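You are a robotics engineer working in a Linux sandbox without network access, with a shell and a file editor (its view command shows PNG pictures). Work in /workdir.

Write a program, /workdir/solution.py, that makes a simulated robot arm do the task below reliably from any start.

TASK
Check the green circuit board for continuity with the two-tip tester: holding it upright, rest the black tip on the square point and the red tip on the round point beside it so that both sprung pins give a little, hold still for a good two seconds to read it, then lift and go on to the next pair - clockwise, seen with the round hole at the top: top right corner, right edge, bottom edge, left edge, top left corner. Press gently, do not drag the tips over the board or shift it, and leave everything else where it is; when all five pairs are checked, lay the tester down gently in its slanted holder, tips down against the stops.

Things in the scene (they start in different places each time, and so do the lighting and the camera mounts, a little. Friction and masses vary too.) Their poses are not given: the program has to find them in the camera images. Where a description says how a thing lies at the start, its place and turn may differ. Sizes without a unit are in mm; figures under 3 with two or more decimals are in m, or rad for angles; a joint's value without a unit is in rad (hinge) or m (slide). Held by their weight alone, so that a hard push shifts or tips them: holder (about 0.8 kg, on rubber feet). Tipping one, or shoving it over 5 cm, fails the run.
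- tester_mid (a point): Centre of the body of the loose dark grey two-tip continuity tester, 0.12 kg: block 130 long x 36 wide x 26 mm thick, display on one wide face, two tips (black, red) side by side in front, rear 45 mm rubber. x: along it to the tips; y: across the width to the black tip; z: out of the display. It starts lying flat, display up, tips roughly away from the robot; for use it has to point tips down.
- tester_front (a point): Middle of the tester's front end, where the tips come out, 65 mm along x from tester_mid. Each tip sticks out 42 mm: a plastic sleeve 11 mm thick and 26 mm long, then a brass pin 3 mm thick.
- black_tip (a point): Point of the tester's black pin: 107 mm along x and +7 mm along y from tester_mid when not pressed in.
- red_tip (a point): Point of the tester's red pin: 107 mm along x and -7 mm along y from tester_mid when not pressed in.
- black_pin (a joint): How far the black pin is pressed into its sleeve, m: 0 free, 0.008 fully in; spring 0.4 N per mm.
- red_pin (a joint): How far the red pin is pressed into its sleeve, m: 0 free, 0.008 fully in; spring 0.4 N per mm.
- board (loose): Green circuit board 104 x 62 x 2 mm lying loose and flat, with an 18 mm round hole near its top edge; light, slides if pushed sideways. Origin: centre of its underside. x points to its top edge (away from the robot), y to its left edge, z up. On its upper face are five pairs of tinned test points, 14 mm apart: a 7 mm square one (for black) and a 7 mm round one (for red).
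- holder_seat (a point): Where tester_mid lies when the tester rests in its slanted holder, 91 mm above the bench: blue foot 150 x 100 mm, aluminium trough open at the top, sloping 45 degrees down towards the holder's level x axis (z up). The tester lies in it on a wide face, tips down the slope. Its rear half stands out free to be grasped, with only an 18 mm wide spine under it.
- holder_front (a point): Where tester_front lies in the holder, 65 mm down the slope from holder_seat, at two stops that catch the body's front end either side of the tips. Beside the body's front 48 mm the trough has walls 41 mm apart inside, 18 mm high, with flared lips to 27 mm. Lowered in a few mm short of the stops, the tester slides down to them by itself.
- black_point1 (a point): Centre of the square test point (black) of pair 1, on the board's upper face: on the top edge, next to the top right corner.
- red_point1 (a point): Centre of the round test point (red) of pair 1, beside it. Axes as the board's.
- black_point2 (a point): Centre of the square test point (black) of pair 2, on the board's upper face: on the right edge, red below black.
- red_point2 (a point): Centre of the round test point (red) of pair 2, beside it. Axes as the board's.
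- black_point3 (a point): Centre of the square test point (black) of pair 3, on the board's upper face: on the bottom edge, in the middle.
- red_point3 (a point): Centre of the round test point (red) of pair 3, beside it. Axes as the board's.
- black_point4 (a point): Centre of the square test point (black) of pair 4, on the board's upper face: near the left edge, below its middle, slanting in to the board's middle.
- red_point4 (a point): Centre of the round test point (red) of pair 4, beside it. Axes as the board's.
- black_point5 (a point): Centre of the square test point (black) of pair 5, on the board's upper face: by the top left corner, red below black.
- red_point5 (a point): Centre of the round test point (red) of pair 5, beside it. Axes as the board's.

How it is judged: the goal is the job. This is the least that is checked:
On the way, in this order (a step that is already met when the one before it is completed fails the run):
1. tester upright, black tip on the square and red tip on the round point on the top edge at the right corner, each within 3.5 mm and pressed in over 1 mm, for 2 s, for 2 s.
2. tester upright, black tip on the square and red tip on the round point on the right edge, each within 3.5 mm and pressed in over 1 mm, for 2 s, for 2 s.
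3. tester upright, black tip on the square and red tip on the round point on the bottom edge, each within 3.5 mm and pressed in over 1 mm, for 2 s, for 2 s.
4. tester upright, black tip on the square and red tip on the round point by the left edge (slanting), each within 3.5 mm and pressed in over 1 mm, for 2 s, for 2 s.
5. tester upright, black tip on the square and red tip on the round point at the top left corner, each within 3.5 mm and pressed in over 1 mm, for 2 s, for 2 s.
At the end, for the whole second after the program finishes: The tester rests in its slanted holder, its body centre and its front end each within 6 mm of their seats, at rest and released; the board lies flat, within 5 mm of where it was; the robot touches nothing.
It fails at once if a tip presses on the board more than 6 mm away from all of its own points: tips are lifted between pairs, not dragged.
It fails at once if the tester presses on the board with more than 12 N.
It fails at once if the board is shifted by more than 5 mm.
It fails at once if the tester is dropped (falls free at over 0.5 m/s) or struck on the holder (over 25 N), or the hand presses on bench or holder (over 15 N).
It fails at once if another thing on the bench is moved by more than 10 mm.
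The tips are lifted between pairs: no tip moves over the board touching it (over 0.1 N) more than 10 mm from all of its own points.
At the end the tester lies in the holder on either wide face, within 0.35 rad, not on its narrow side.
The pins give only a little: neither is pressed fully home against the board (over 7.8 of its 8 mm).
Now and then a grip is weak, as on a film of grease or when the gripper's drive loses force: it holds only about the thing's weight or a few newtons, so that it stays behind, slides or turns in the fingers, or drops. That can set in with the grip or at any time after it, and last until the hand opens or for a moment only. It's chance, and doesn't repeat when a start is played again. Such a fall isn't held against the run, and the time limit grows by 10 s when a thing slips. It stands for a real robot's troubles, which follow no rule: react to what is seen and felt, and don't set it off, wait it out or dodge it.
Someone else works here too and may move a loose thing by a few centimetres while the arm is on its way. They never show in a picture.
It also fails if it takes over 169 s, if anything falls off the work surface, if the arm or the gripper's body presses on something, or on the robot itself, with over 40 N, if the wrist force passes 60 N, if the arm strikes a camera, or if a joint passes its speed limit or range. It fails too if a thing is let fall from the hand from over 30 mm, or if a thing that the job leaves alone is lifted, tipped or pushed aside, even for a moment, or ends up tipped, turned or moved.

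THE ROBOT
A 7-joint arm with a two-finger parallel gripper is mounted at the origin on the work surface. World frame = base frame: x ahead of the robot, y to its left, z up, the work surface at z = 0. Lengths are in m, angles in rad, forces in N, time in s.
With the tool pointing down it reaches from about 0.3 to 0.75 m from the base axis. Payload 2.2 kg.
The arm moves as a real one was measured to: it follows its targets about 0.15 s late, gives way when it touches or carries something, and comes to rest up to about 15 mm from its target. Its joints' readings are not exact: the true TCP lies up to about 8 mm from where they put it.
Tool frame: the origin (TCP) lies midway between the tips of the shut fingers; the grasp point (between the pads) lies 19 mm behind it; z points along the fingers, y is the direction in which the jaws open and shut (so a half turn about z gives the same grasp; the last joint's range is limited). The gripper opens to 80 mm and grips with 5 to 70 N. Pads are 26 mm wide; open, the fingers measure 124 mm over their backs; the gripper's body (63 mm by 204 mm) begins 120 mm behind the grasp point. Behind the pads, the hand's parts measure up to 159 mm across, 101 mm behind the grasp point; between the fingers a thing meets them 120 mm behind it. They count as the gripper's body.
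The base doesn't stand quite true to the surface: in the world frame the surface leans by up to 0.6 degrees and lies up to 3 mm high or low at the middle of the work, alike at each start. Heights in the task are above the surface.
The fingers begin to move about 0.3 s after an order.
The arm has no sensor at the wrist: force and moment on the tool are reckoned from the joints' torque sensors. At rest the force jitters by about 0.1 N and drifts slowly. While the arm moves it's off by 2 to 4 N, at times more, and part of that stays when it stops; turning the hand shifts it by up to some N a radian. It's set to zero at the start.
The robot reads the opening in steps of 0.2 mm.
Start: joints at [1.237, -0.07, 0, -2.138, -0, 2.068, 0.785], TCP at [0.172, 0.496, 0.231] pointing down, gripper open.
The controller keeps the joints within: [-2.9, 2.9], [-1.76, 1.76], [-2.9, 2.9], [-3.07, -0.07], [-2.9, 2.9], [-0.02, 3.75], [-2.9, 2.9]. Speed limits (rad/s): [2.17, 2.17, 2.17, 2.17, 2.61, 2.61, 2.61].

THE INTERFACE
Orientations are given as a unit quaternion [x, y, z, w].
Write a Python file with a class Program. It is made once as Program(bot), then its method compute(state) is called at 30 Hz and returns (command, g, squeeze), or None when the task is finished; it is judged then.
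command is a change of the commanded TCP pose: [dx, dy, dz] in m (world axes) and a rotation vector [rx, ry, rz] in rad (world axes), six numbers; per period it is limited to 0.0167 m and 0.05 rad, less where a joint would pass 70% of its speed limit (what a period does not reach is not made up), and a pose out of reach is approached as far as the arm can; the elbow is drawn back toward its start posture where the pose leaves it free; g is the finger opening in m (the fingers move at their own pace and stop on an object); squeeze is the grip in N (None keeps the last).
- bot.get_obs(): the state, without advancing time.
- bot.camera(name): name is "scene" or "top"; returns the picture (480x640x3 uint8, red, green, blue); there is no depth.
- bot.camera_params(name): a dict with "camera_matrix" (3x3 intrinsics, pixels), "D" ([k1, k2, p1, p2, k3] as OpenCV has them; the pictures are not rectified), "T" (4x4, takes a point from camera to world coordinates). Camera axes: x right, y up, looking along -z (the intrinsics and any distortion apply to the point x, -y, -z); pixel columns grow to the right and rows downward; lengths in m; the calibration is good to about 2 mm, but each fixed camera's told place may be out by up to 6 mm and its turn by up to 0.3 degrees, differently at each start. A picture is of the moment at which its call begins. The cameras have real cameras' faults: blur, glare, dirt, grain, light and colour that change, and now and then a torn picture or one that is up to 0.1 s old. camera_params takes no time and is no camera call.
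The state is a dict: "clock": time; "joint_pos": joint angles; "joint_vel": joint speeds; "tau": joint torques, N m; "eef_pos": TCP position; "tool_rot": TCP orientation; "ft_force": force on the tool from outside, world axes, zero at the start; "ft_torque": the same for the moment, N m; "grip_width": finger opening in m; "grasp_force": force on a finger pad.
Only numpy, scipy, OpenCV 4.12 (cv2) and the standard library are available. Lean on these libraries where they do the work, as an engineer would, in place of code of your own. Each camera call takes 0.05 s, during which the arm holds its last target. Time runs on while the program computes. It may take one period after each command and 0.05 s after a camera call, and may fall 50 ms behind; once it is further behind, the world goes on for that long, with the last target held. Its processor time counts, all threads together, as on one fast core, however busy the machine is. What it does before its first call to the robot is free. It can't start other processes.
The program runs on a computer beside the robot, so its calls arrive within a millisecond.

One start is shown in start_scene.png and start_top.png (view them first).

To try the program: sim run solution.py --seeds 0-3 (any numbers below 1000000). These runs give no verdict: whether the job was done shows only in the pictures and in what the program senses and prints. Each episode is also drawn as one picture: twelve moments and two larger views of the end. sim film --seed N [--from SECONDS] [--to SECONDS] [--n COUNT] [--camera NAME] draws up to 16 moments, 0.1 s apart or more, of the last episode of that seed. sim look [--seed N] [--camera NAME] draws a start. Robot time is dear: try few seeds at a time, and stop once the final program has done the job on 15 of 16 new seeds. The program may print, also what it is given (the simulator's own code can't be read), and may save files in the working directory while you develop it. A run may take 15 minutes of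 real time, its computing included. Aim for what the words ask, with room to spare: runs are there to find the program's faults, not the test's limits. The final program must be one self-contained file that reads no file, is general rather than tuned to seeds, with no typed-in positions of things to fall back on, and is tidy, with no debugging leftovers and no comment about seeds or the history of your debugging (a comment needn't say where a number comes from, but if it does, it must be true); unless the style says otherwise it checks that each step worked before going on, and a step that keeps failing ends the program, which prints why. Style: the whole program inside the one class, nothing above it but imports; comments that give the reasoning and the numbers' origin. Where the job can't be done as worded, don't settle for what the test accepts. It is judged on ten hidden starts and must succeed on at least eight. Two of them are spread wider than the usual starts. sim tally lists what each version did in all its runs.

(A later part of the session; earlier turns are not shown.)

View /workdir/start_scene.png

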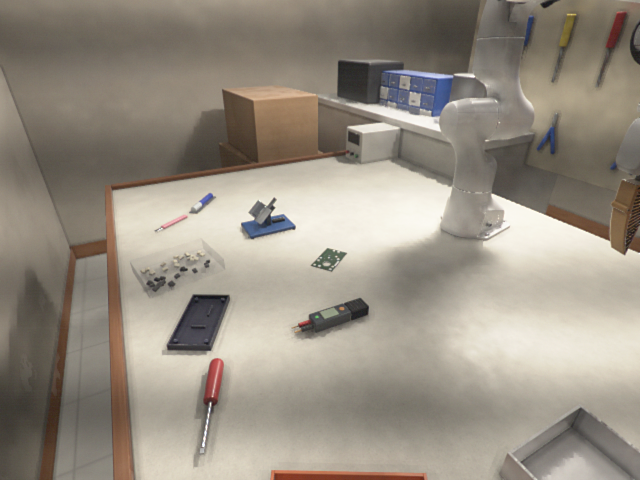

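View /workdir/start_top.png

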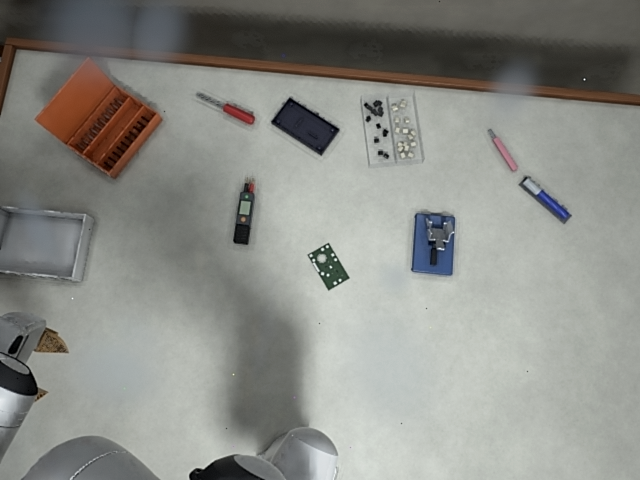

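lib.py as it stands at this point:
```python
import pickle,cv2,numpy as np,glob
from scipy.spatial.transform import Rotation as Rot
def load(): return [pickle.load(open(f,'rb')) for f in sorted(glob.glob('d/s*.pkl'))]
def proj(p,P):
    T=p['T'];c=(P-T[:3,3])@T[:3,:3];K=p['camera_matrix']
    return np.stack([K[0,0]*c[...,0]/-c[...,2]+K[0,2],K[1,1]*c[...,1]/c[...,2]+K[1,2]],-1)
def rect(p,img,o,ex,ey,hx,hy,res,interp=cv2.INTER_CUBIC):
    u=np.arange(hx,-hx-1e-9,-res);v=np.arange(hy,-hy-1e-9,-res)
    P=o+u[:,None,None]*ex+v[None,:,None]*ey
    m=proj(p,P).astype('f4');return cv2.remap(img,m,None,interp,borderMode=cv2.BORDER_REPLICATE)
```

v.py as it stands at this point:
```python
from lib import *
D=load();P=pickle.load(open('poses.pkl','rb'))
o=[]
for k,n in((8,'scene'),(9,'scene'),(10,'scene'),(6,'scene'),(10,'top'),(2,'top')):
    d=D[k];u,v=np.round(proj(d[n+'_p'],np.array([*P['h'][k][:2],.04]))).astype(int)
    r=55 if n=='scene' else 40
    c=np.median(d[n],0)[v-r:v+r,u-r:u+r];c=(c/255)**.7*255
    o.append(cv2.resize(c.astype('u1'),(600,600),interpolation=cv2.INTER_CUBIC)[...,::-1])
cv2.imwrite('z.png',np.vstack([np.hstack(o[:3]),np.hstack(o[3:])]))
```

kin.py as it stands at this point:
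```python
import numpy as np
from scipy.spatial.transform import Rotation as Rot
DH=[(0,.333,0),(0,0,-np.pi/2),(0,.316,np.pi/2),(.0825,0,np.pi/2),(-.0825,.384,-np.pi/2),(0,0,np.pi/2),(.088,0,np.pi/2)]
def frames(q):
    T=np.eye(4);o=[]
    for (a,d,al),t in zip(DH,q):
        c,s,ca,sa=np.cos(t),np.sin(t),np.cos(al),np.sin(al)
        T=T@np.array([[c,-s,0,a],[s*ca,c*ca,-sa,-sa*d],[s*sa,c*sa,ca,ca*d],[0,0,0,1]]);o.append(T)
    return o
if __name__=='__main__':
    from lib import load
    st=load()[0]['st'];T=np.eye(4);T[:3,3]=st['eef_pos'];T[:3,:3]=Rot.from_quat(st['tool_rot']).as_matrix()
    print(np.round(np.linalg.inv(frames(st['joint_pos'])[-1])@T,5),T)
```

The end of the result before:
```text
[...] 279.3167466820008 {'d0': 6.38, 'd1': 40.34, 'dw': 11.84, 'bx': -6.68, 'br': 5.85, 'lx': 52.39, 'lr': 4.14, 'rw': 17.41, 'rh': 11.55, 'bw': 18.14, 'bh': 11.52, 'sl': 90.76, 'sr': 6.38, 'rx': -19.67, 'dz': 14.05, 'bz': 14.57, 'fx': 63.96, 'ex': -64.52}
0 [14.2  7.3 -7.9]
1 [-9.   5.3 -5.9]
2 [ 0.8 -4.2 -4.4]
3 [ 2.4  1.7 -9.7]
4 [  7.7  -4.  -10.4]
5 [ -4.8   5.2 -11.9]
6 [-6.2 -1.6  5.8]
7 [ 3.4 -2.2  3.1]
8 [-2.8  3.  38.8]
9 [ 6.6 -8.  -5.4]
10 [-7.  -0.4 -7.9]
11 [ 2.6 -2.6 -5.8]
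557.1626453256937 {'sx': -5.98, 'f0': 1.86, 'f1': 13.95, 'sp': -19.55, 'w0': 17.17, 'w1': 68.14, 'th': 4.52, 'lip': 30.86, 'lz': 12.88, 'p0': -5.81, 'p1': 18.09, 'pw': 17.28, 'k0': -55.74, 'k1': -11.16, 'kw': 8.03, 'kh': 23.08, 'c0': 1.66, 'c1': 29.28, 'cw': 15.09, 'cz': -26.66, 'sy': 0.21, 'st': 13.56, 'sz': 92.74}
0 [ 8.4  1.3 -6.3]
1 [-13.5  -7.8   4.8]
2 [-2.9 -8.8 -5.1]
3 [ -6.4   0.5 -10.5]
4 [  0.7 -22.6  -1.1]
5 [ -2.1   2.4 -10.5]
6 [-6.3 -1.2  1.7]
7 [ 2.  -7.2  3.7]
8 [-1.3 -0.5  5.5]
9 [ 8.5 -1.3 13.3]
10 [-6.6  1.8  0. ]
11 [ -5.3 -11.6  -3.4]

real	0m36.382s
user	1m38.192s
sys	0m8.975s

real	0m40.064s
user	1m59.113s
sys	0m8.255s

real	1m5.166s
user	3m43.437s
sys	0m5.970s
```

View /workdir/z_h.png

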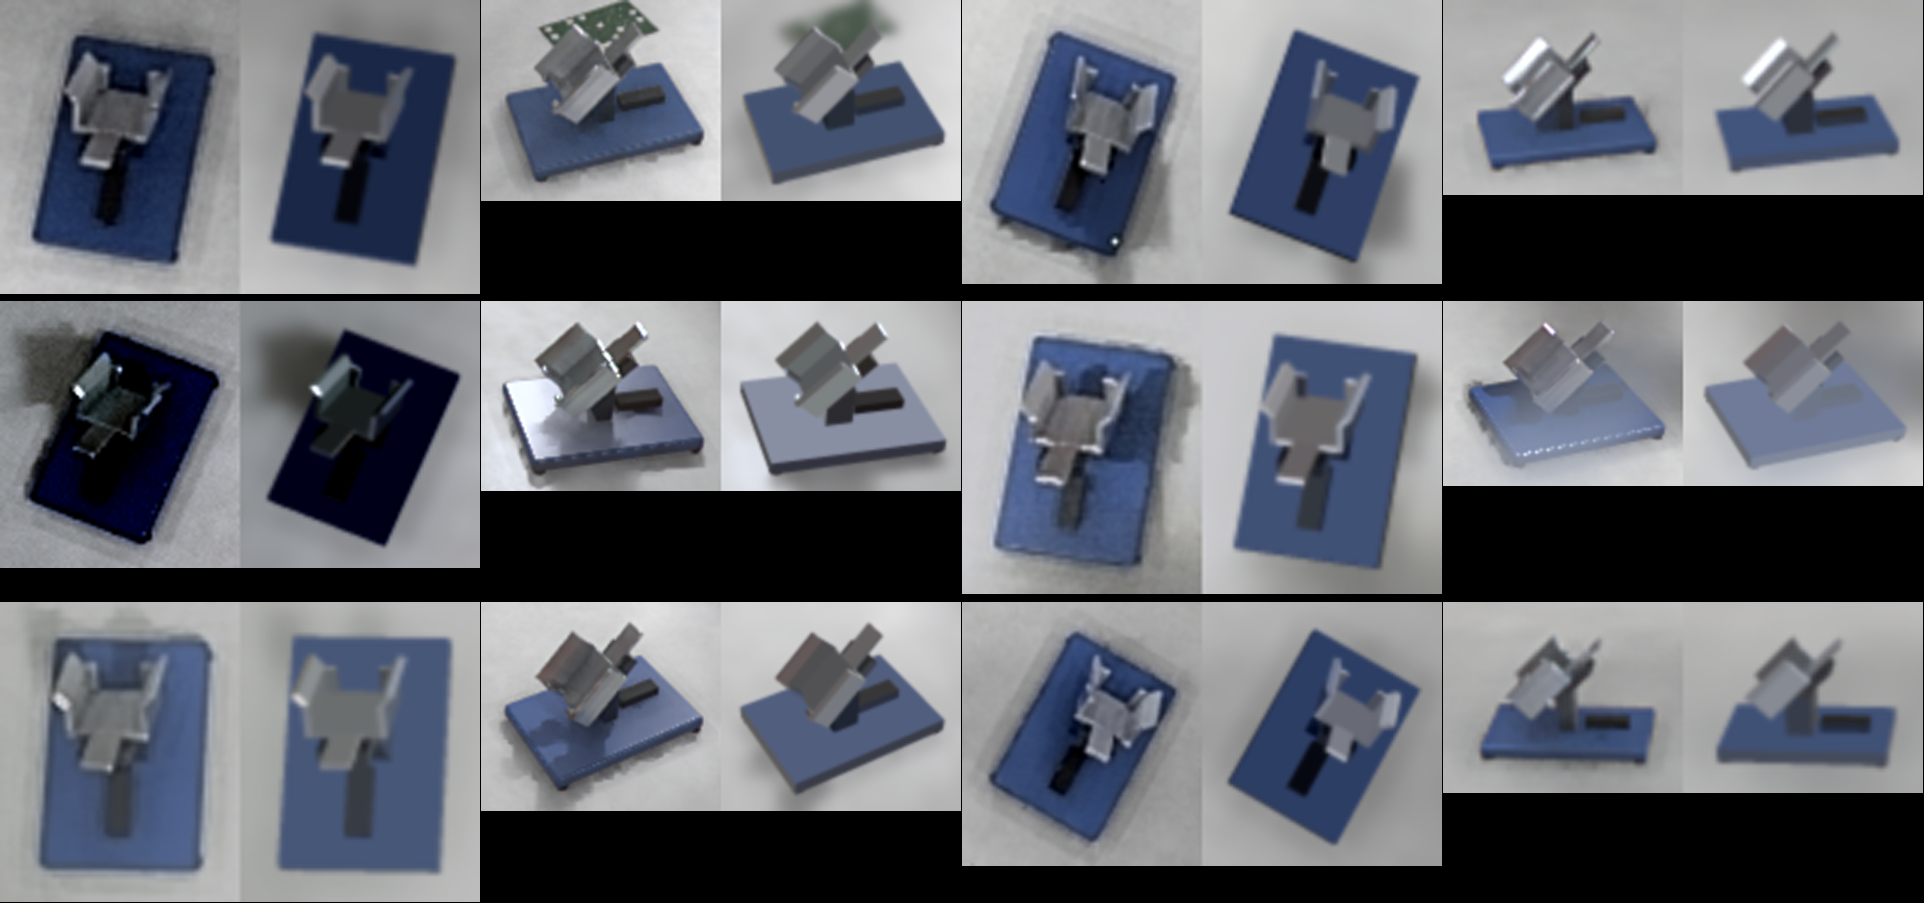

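```bash
cd /workdir; cat > p1.py <<'E'
import numpy as np, pickle
from scipy.spatial.transform import Rotation as Rot
class Program:
    def __init__(s,bot):
        s.bot=bot;s.g=s.run();s.log=[];s.p=None
    def compute(s,st):
        s.st=st
        if s.p is None:s.p=st['eef_pos'].copy();s.R=Rot.from_quat(st['tool_rot'])
        s.log.append((st,s.p.copy(),s.R.as_quat()))
        c=next(s.g,None)
        if c is None: pickle.dump(s.log,open('d/dyn.pkl','wb'));return None
        s.p=s.p+c[:3];s.R=Rot.from_rotvec(c[3:])*s.R
        return c,0.04,30
    def go(s,p,R,T,wait=1,lin=False):
        d=np.r_[np.array(p)-s.p,(R*s.R.inv()).as_rotvec()];t=np.linspace(0,1,int(T*30)+1)
        for k in np.diff(t if lin else t**3*(10-15*t+6*t*t)): yield d*k
        for i in range(int(wait*30)): yield np.zeros(6)
    def run(s):
        R=lambda yaw,tilt=0:Rot.from_euler('ZYX',[yaw,-tilt,np.pi])
        yield from s.go([.5,.25,.15],R(0,.4),3)
        yield from s.go([.45,-.25,.15],R(0,.78),3)
        yield from s.go([.55,0,.14],R(0),3)
        for d in([.002,0,0],[.002,0,0],[-.002,0,0],[0,.002,0],[0,-.004,0]):
            yield from s.go(s.p+d,s.R,.3,.7)
        yield from s.go(s.p+[0,0,-.02],s.R,2.5,1.5,True)
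        yield from s.go(s.p+[0,0,.02],s.R,1,1,True)
        yield from s.go(s.p,R(-1.57),2)
        yield from s.go(s.p+[0,0,-.02],s.R,2.5,1.5,True)
E
sim run p1.py --seeds 0; python3 -c "import matplotlib" ; cat > plot.py <<'E'
import cv2,numpy as np
def plot(t,rows,name='z.png',W=1800,H=260):
    im=np.full((H*len(rows),W,3),255,'u1')
    X=(t-t[0])/(t[-1]-t[0])*(W-60)+50
    for i,(title,y) in enumerate(rows):
        y=np.array(y).reshape(len(t),-1);lo,hi=y.min(),y.max()+1e-9
        f=lambda v:i*H+H-20-(v-lo)/(hi-lo)*(H-40)
        for v in np.linspace(lo,hi,6):
            cv2.line(im,(50,int(f(v))),(W,int(f(v))),(225,)*3);cv2.putText(im,'%.3g'%v,(0,int(f(v))),0,.4,(0,0,0))
        for s in range(int(t[0])+1,int(t[-1])+1,max(1,int((t[-1]-t[0])/40))):
            x=int(np.interp(s,t,X));cv2.line(im,(x,i*H+15),(x,i*H+H-15),(225,)*3);cv2.putText(im,str(s),(x,i*H+H-3),0,.4,(0,0,0))
        for k in range(y.shape[1]): cv2.polylines(im,[np.c_[X,f(y[:,k])].astype('i4')],False,[(0,0,255),(0,160,0),(255,0,0),(0,160,200),(200,0,200),(160,160,0),(0,0,0)][k],1,cv2.LINE_AA)
        cv2.putText(im,title,(60,i*H+14),0,.5,(0,0,0))
    cv2.imwrite(name,im)
E
cat > v.py <<'E'
from lib import *
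from plot import plot
L=pickle.load(open('d/dyn.pkl','rb'));g=lambda k:np.array([l[0][k] for l in L]);t=g('clock')
p=np.array([l[1] for l in L]);e=(Rot.from_quat(g('tool_rot'))*Rot.from_quat([l[2] for l in L]).inv()).as_rotvec()
plot(t,[('err mm',np.clip((g('eef_pos')-p)*1000,-15,15)),('rot err',np.clip(e,-.05,.05)),('pos-ref',np.clip((g('eef_pos')-g('eef_pos')[355])*1000,-22,8)),('F',g('ft_force')),('M',g('ft_torque')),('q',g('joint_pos'))])
E
python3 v.py
```

View /workdir/z.png

```text
seed 0: ran (31.3 s)
  peaks (forces smoothed over 0.04 s; joint_speed as a share of its limit): {'wrist_N': 2.44, 'joint_speed': 0.71}
seed 0 drawn, picture: /workdir/pics/film_13_0.png
1 run
Traceback (most recent call last):
  File "<string>", line 1, in <module>
    import matplotlib
ModuleNotFoundError: No module named 'matplotlib'
```

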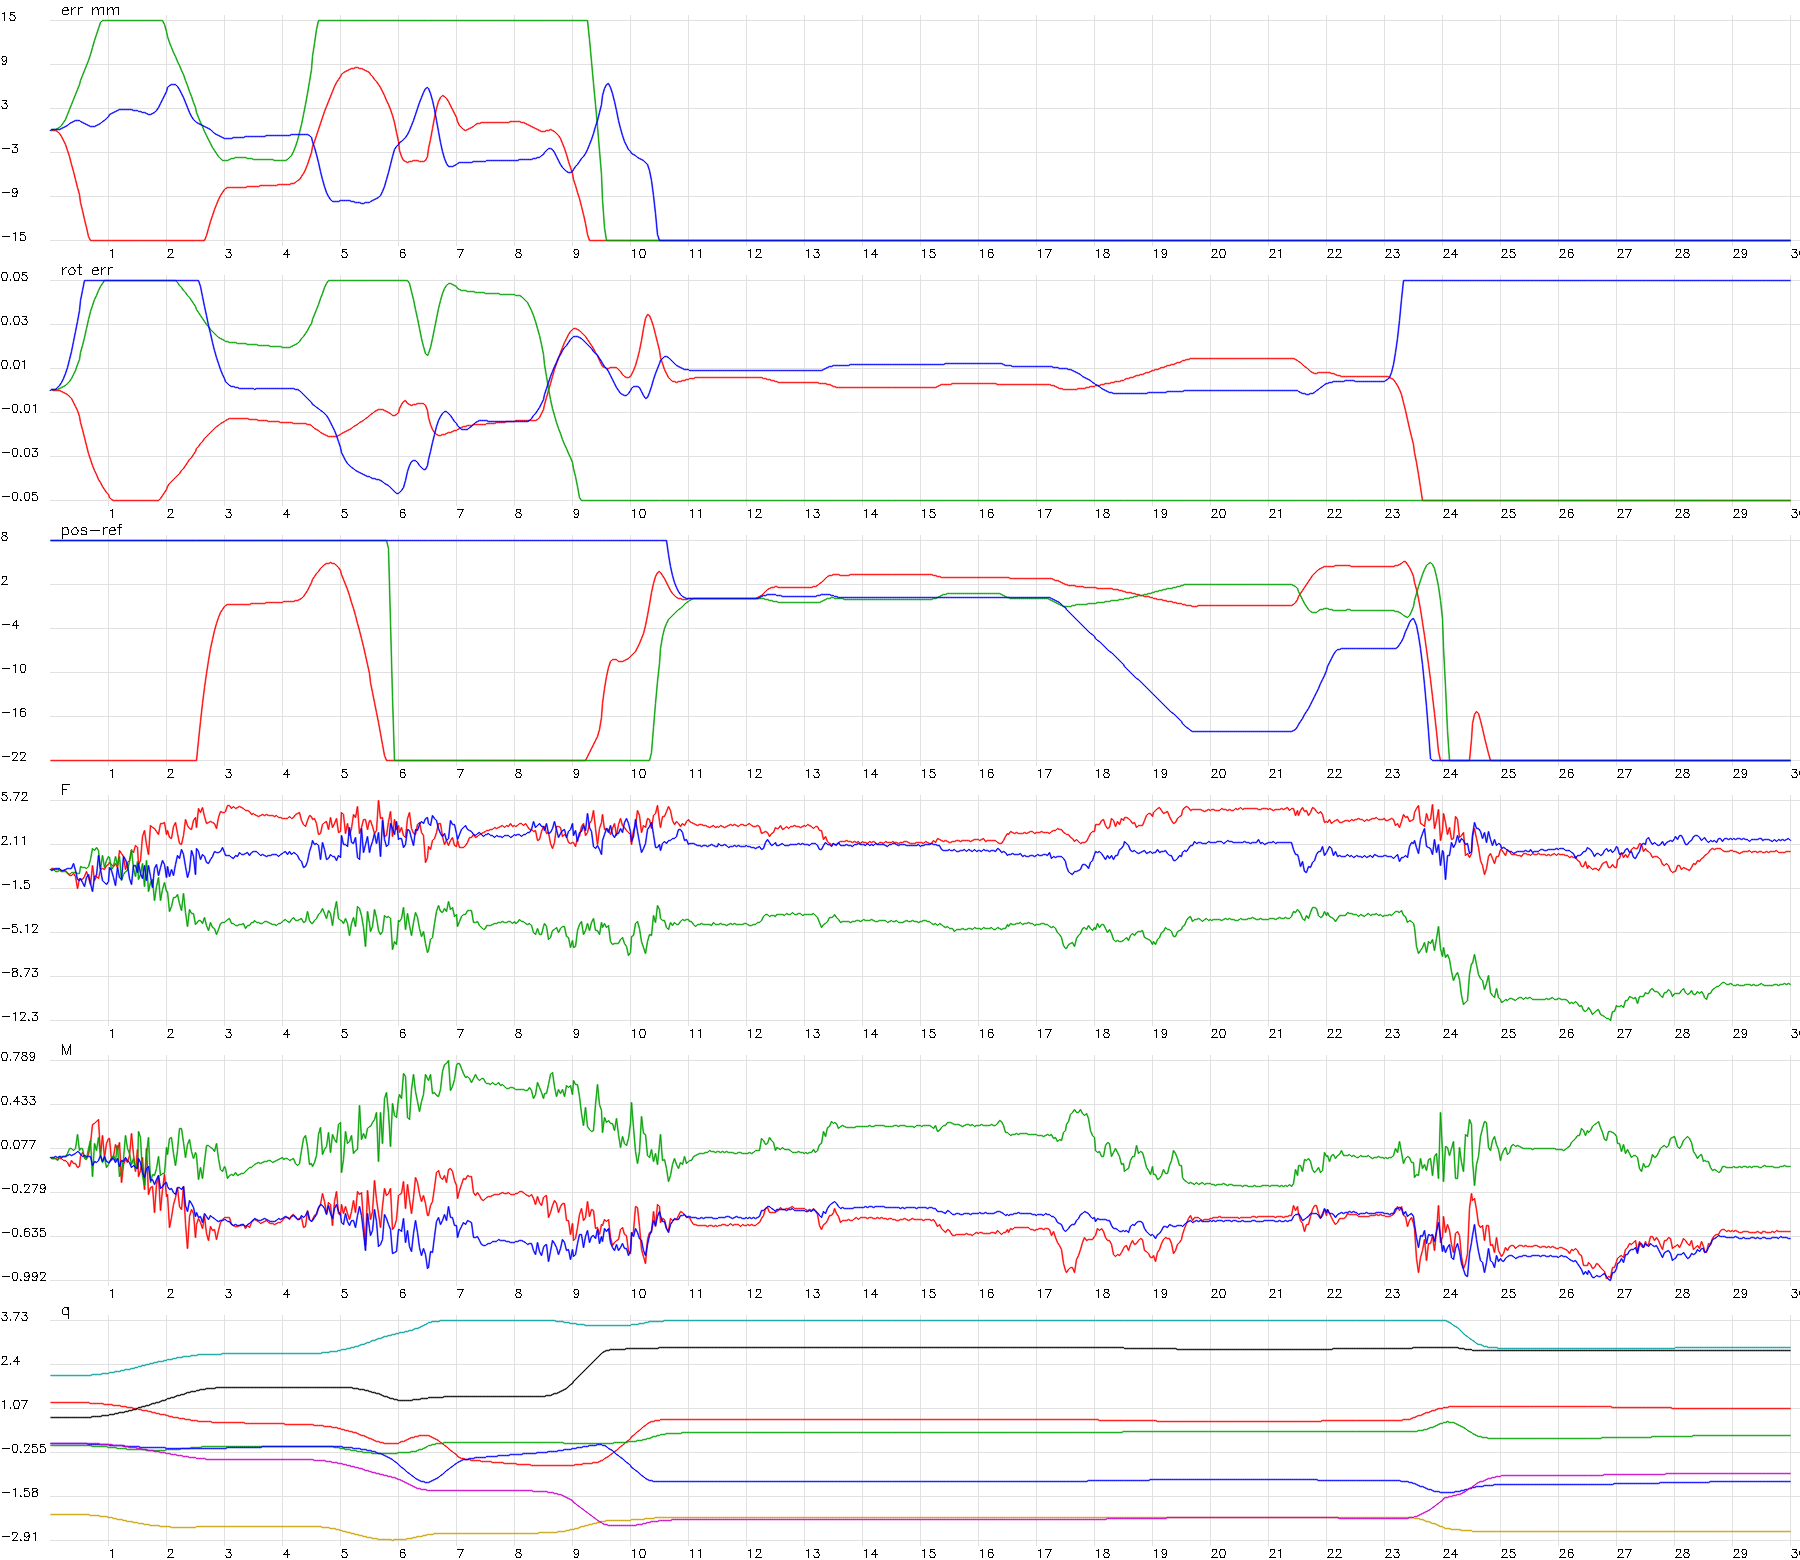

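```bash
cd /workdir; cp d/dyn.pkl d/dyn0.pkl; python3 - <<'E'
s=open('p1.py').read();s=s[:s.index("        yield from s.go([.5,.25")]+'''        yield from s.go([.55,0,.14],R(0),3.5,2)
        for ax in (2,0,1):
            for d in(-.025,.025):
                yield from s.go(s.p+np.eye(3)[ax]*d,s.R,1.5,.7,True)
        yield from s.go(s.p,R(-1.57),2.5,2)
        for d in(-.025,.025):
            yield from s.go(s.p+[0,0,d],s.R,1.5,.7,True)
'''
open('p1.py','w').write(s)
E
sim run p1.py --seeds 1
cat >> kin.py <<'E'
TOOL=np.eye(4);TOOL[:3,:3]=Rot.from_euler('z',-.785).as_matrix();TOOL[2,3]=.3123
Q0=np.array([1.237,-.07,0,-2.138,0,2.068,.785]);LO=np.array([-2.9,-1.76,-2.9,-3.07,-2.9,-.02,-2.9]);HI=np.array([2.9,1.76,2.9,-.07,2.9,3.75,2.9])
def fk(q):
    F=np.array(frames(q));T=F[-1]@TOOL;z=F[:,:3,2];return T,np.r_[np.cross(z,T[:3,3]-F[:,:3,3]).T,z.T]
def ikstep(q,p,R,k):
    for i in range(3):
        T,J=fk(q);e=np.r_[p-T[:3,3],Rot.from_matrix(R@T[:3,:3].T).as_rotvec()]
        Ji=J.T@np.linalg.inv(J@J.T+1e-5*np.eye(6));n=k*(Q0-q)*(i==0);q=np.clip(q+Ji@(e-J@n)+n,LO,HI)
    return q
E
cat > v.py <<'E'
from lib import *
from kin import *
from plot import plot
for f in('dyn0','dyn'):
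  L=pickle.load(open('d/%s.pkl'%f,'rb'));g=lambda k:np.array([l[0][k] for l in L]);t=g('clock');res=[]
  for k in(0,.003,.01,.02,.03,.05,.1,.2):
    q=g('joint_pos')[0];Q=[]
    for l in L: q=ikstep(q,l[1],Rot.from_quat(l[2]).as_matrix(),k);Q.append(q)
    e=g('joint_pos')[4:]-np.array(Q)[:-4];res.append((np.abs(e[:250 if f=='dyn0' else None]).mean(),k,Q));print(f,res[-1][:2])
Q=np.array(min(res)[2]);e=g('joint_pos')-np.r_[Q[:3],Q[:-3]]
p=np.array([l[1] for l in L]);er=(Rot.from_quat(g('tool_rot'))*Rot.from_quat([l[2] for l in L]).inv()).as_rotvec()
plot(t,[('err mm',np.clip((g('eef_pos')-p)*1000,-15,15)),('rot err',np.clip(er,-.05,.05)),('q err 1-4',np.clip(e[:,:4],-.02,.02)),('q err 5-7',np.clip(e[:,4:],-.04,.04)),('F',g('ft_force')),('qcmd',np.clip(Q-Q[160],-.1,.1)),('q',g('joint_pos'))])
E
python3 v.py
```

View /workdir/z.png

```text
seed 1: ran (28.9 s)
  peaks (forces smoothed over 0.04 s; joint_speed as a share of its limit): {'wrist_N': 0.54, 'joint_speed': 0.44}
seed 1 drawn, picture: /workdir/pics/film_14_1.png
1 run
dyn0 (np.float64(0.08008472483507167), 0)
dyn0 (np.float64(0.07632647311005318), 0.003)
dyn0 (np.float64(0.06845038774077411), 0.01)
dyn0 (np.float64(0.06172759544300576), 0.02)
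dyn0 (np.float64(0.21172633030203672), 0.03)
dyn0 (np.float64(0.23348922399273742), 0.05)
dyn0 (np.float64(0.24921713400579484), 0.1)
dyn0 (np.float64(0.25862134028432704), 0.2)
dyn (np.float64(0.18243235683620512), 0)
dyn (np.float64(0.17656740721923905), 0.003)
dyn (np.float64(0.17463707865956354), 0.01)
dyn (np.float64(0.1744448004962234), 0.02)
dyn (np.float64(0.17445811556098234), 0.03)
dyn (np.float64(0.17448669532778877), 0.05)
dyn (np.float64(0.1744748679675583), 0.1)
dyn (np.float64(0.17443986658384952), 0.2)
```

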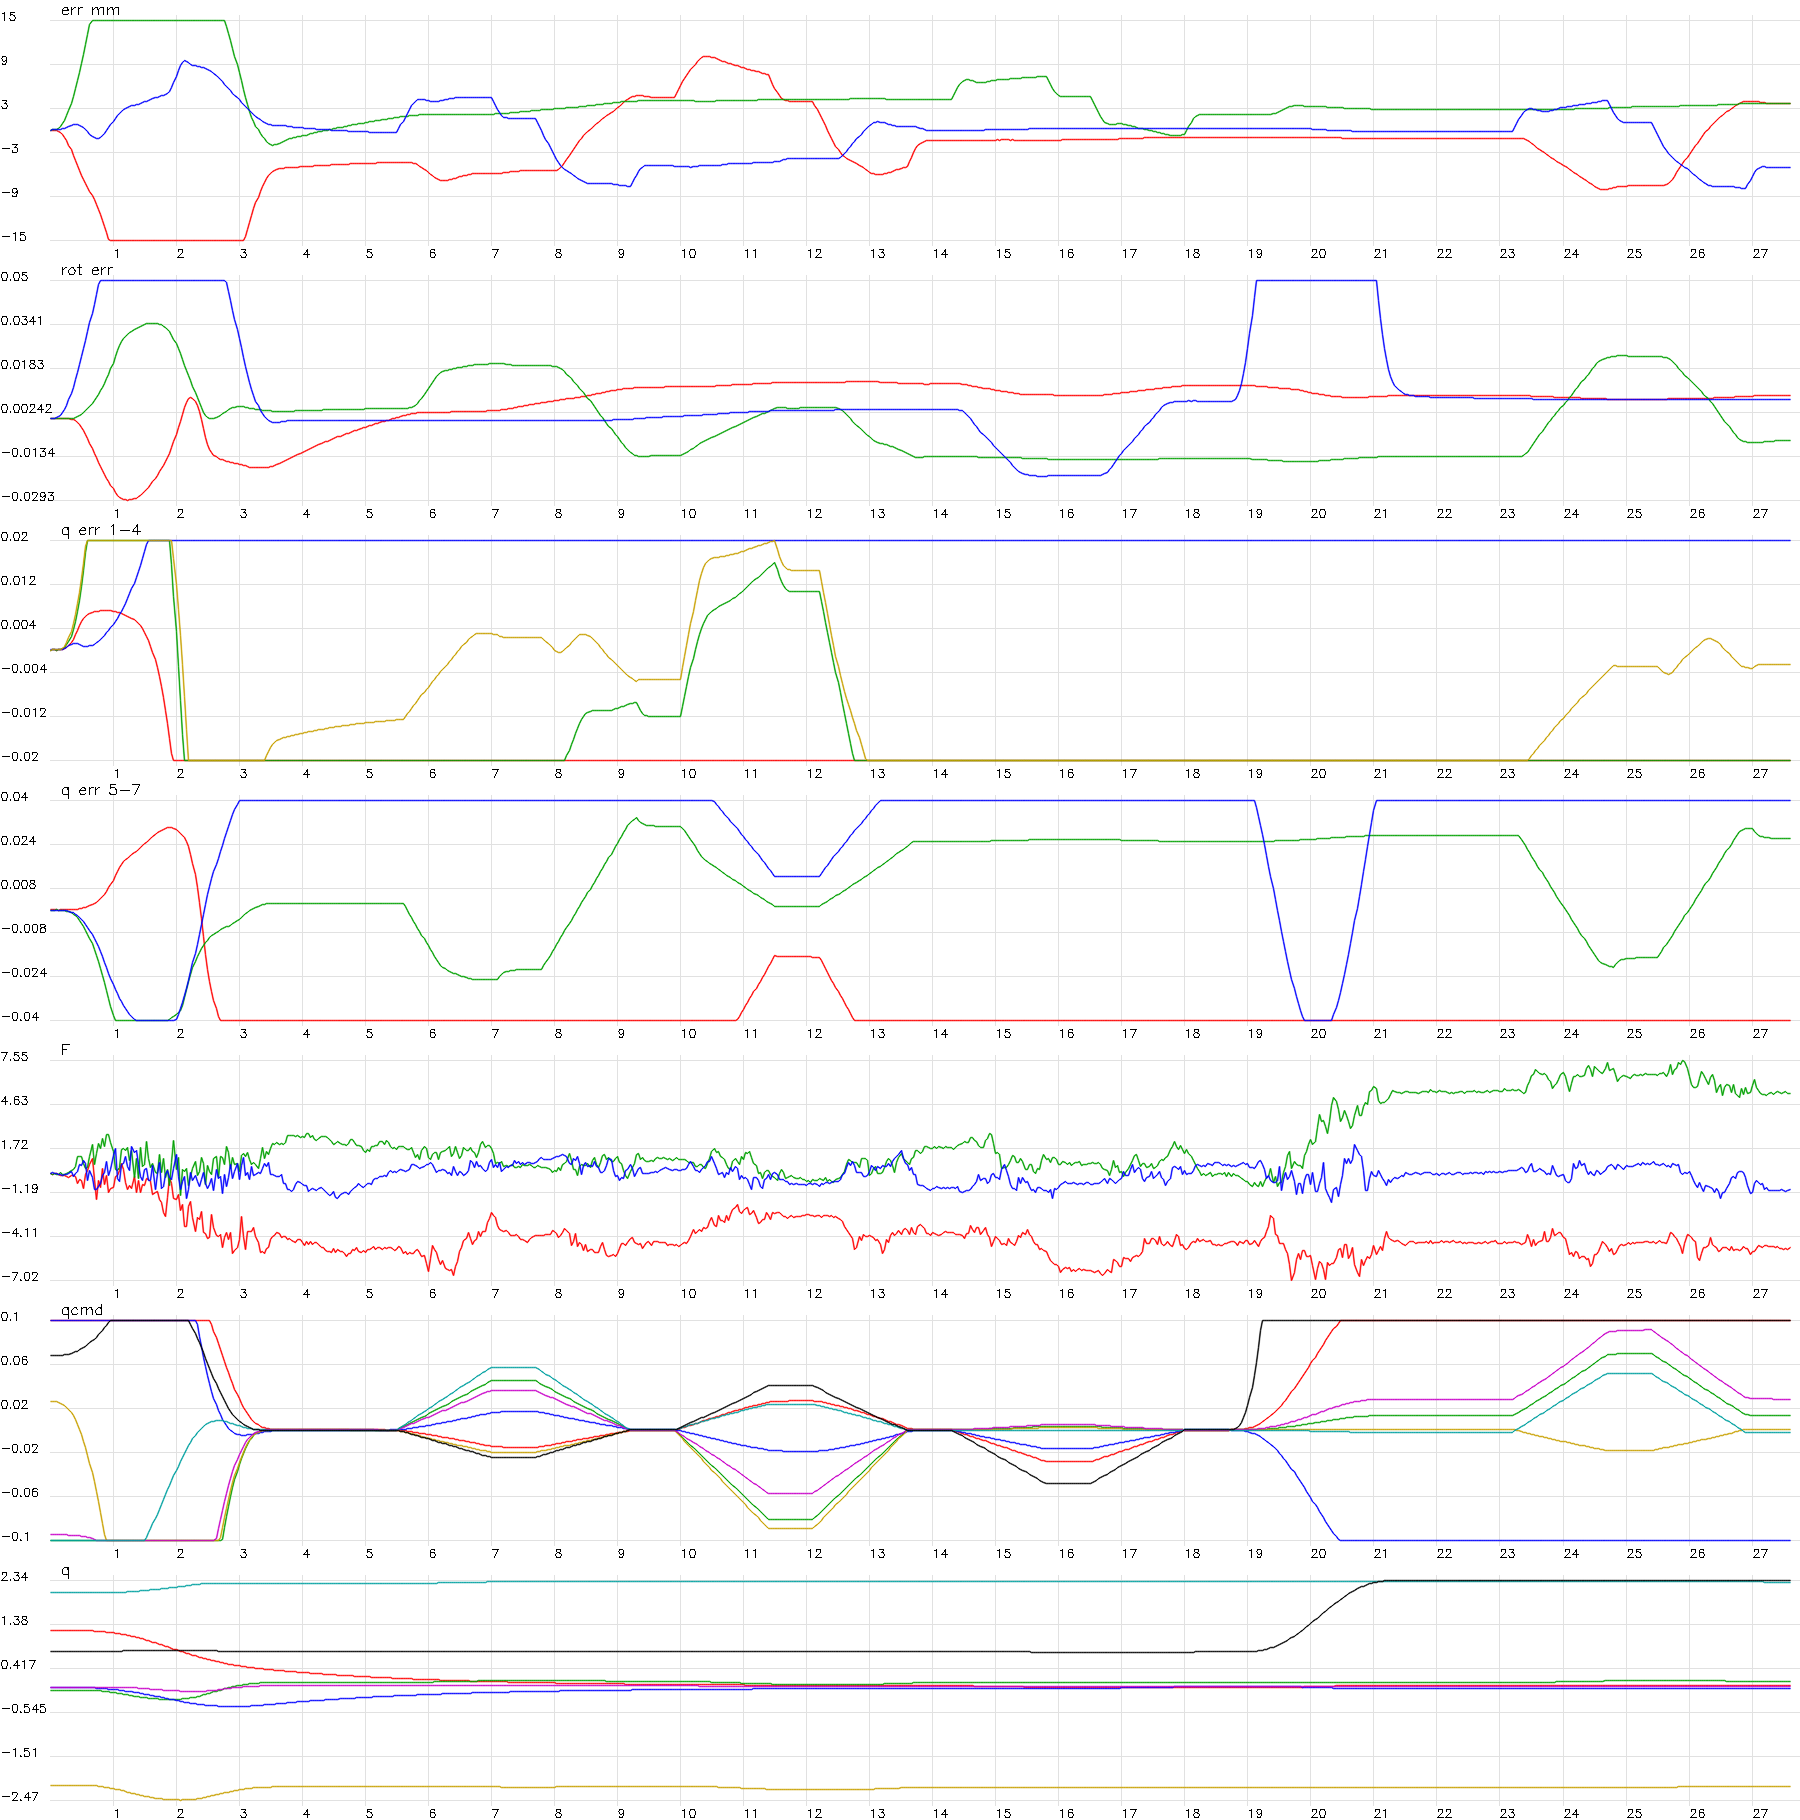

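```bash
cd /workdir; cat > v.py <<'E'
from lib import *
from kin import *
from plot import plot
for f in('dyn0','dyn'):
  L=pickle.load(open('d/%s.pkl'%f,'rb'));g=lambda k:np.array([l[0][k] for l in L]);t=g('clock');res=[]
  if f=='dyn0':L=L[:330]
  for m in([0,0,1,0,0,0,0],[0,1,1,1,1,1,0],[0,1,1,1,0,0,0],[0,0,1,0,1,0,0]):
   for k in(.015,.02,.025,.033,.05):
    q=g('joint_pos')[0];Q=[]
    for l in L: q=ikstep(q,l[1],Rot.from_quat(l[2]).as_matrix(),k*np.array(m));Q.append(q)
    e=g('joint_pos')[4:]-np.array(Q)[:-4];res.append((np.abs(e[:250 if f=='dyn0' else None]).mean(),k,Q));print(f,m,res[-1][:2],np.round(q,2))
Q=np.array(min(res)[2]);e=g('joint_pos')-np.r_[[Q[0]]*5,Q[:-5]]
plot(t,[('q err 1-4',np.clip(e[:,:4],-.02,.02)),('q err 5-7',np.clip(e[:,4:],-.04,.04)),('qcmd',np.clip(Q-Q[400],-.1,.1)),('q',np.clip(g('joint_pos')-Q[400],-.1,.1))],H=330)
E
python3 v.py
```

View /workdir/z.png

```text
dyn0 [0, 0, 1, 0, 0, 0, 0] (np.float64(0.05738481472413829), 0.015) [-2.31 -0.16  2.29 -2.17  0.16  2.27  0.67]
dyn0 [0, 0, 1, 0, 0, 0, 0] (np.float64(0.05337904487685458), 0.02) [ 0.58  0.13 -0.59 -2.17  0.09  2.27  0.72]
dyn0 [0, 0, 1, 0, 0, 0, 0] (np.float64(0.05055119926005268), 0.025) [ 2.9  -1.76 -2.9  -0.07 -2.9   3.75  2.9 ]
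dyn0 [0, 0, 1, 0, 0, 0, 0] (np.float64(0.050798925325009396), 0.033) [ 2.9  -1.76 -2.9  -0.07 -2.9   3.75  2.9 ]
dyn0 [0, 0, 1, 0, 0, 0, 0] (np.float64(0.05457276023109143), 0.05) [ 2.9  -1.76 -2.9  -0.07 -2.9   3.75  2.9 ]
dyn0 [0, 1, 1, 1, 1, 1, 0] (np.float64(0.17445308851848418), 0.015) [ 0.54  0.13 -0.55 -2.17  0.09  2.27  0.72]
dyn0 [0, 1, 1, 1, 1, 1, 0] (np.float64(0.19233944410651424), 0.02) [ 0.31  0.11 -0.31 -2.17  0.05  2.27  0.75]
dyn0 [0, 1, 1, 1, 1, 1, 0] (np.float64(0.20622553902568685), 0.025) [ 0.2   0.11 -0.2  -2.17  0.03  2.28  0.76]
dyn0 [0, 1, 1, 1, 1, 1, 0] (np.float64(0.22289773438954183), 0.033) [ 0.1   0.11 -0.1  -2.17  0.01  2.28  0.77]
dyn0 [0, 1, 1, 1, 1, 1, 0] (np.float64(0.24547916735731745), 0.05) [ 0.03  0.11 -0.03 -2.17  0.    2.28  0.78]
dyn0 [0, 1, 1, 1, 0, 0, 0] (np.float64(0.059815593595593894), 0.015) [ 2.9  -1.76 -2.9  -0.07 -2.9   3.75  2.9 ]
dyn0 [0, 1, 1, 1, 0, 0, 0] (np.float64(0.056595806440995336), 0.02) [ 2.9  -1.76 -2.9  -0.07 -2.9   3.75  2.9 ]
dyn0 [0, 1, 1, 1, 0, 0, 0] (np.float64(0.05454551813753888), 0.025) [ 2.9  -1.76 -2.9  -0.07 -2.9   3.75  2.9 ]
dyn0 [0, 1, 1, 1, 0, 0, 0] (np.float64(0.05532086801345368), 0.033) [ 2.9  -1.76 -2.9  -0.07 -2.9   3.75  2.9 ]
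dyn0 [0, 1, 1, 1, 0, 0, 0] (np.float64(0.06136906415623564), 0.05) [ 2.9  -1.76 -2.9  -0.07 -2.9   3.75  2.9 ]
dyn0 [0, 0, 1, 0, 1, 0, 0] (np.float64(0.18550456843859078), 0.015) [ 0.43  0.12 -0.44 -2.17  0.07  2.27  0.74]
dyn0 [0, 0, 1, 0, 1, 0, 0] (np.float64(0.2032096943676276), 0.02) [ 0.26  0.11 -0.27 -2.17  0.04  2.28  0.76]
dyn0 [0, 0, 1, 0, 1, 0, 0] (np.float64(0.21738269571954857), 0.025) [ 0.17  0.11 -0.17 -2.17  0.02  2.28  0.77]
dyn0 [0, 0, 1, 0, 1, 0, 0] (np.float64(0.2341252233683822), 0.033) [ 0.1   0.11 -0.1  -2.17  0.01  2.28  0.77]
dyn0 [0, 0, 1, 0, 1, 0, 0] (np.float64(0.25628204650800096), 0.05) [ 0.04  0.11 -0.04 -2.17  0.01  2.28  0.78]
dyn [0, 0, 1, 0, 0, 0, 0] (np.float64(0.01999724520677532), 0.015) [ 0.02  0.11 -0.02 -2.17  0.    2.28  2.35]
dyn [0, 0, 1, 0, 0, 0, 0] (np.float64(0.014251996428181361), 0.02) [ 0.01  0.11 -0.01 -2.17  0.    2.28  2.35]
dyn [0, 0, 1, 0, 0, 0, 0] (np.float64(0.015946570003852144), 0.025) [ 0.    0.11 -0.   -2.17  0.    2.28  2.35]
dyn [0, 0, 1, 0, 0, 0, 0] (np.float64(0.02055799034770343), 0.033) [ 0.    0.11 -0.   -2.17  0.    2.28  2.35]
dyn [0, 0, 1, 0, 0, 0, 0] (np.float64(0.025638434590295637), 0.05) [ 0.    0.11 -0.   -2.17  0.    2.28  2.35]
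dyn [0, 1, 1, 1, 1, 1, 0] (np.float64(0.018731603410719718), 0.015) [ 0.01  0.11 -0.01 -2.17  0.    2.28  2.35]
dyn [0, 1, 1, 1, 1, 1, 0] (np.float64(0.013769767007617752), 0.02) [ 0.01  0.11 -0.01 -2.17  0.    2.28  2.35]
dyn [0, 1, 1, 1, 1, 1, 0] (np.float64(0.016815420511320744), 0.025) [ 0.    0.11 -0.   -2.17  0.    2.28  2.35]
dyn [0, 1, 1, 1, 1, 1, 0] (np.float64(0.02125832187129887), 0.033) [ 0.    0.11 -0.   -2.17  0.    2.28  2.35]
dyn [0, 1, 1, 1, 1, 1, 0] (np.float64(0.026142752260181167), 0.05) [ 0.    0.11 -0.   -2.17  0.    2.28  2.35]
dyn [0, 1, 1, 1, 0, 0, 0] (np.float64(0.01942208851861287), 0.015) [ 0.01  0.11 -0.01 -2.17  0.    2.28  2.35]
dyn [0, 1, 1, 1, 0, 0, 0] (np.float64(0.014039142208432602), 0.02) [ 0.01  0.11 -0.01 -2.17  0.    2.28  2.35]
dyn [0, 1, 1, 1, 0, 0, 0] (np.float64(0.016328918935686994), 0.025) [ 0.    0.11 -0.   -2.17  0.    2.28  2.35]
dyn [0, 1, 1, 1, 0, 0, 0] (np.float64(0.02085655890877033), 0.033) [ 0.    0.11 -0.   -2.17  0.    2.28  2.35]
dyn [0, 1, 1, 1, 0, 0, 0] (np.float64(0.025839562186921506), 0.05) [ 0.    0.11 -0.   -2.17  0.    2.28  2.35]
dyn [0, 0, 1, 0, 1, 0, 0] (np.float64(0.019170101711217444), 0.015) [ 0.01  0.11 -0.01 -2.17  0.    2.28  2.35]
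dyn [0, 0, 1, 0, 1, 0, 0] (np.float64(0.013882072027528128), 0.02) [ 0.01  0.11 -0.01 -2.17  0.    2.28  2.35]
dyn [0, 0, 1, 0, 1, 0, 0] (np.float64(0.016524347151356384), 0.025) [ 0.    0.11 -0.   -2.17  0.    2.28  2.35]
dyn [0, 0, 1, 0, 1, 0, 0] (np.float64(0.021033775764392904), 0.033) [ 0.    0.11 -0.   -2.17  0.    2.28  2.35]
dyn [0, 0, 1, 0, 1, 0, 0] (np.float64(0.025993803149873103), 0.05) [ 0.    0.11 -0.   -2.17  0.    2.28  2.35]
```

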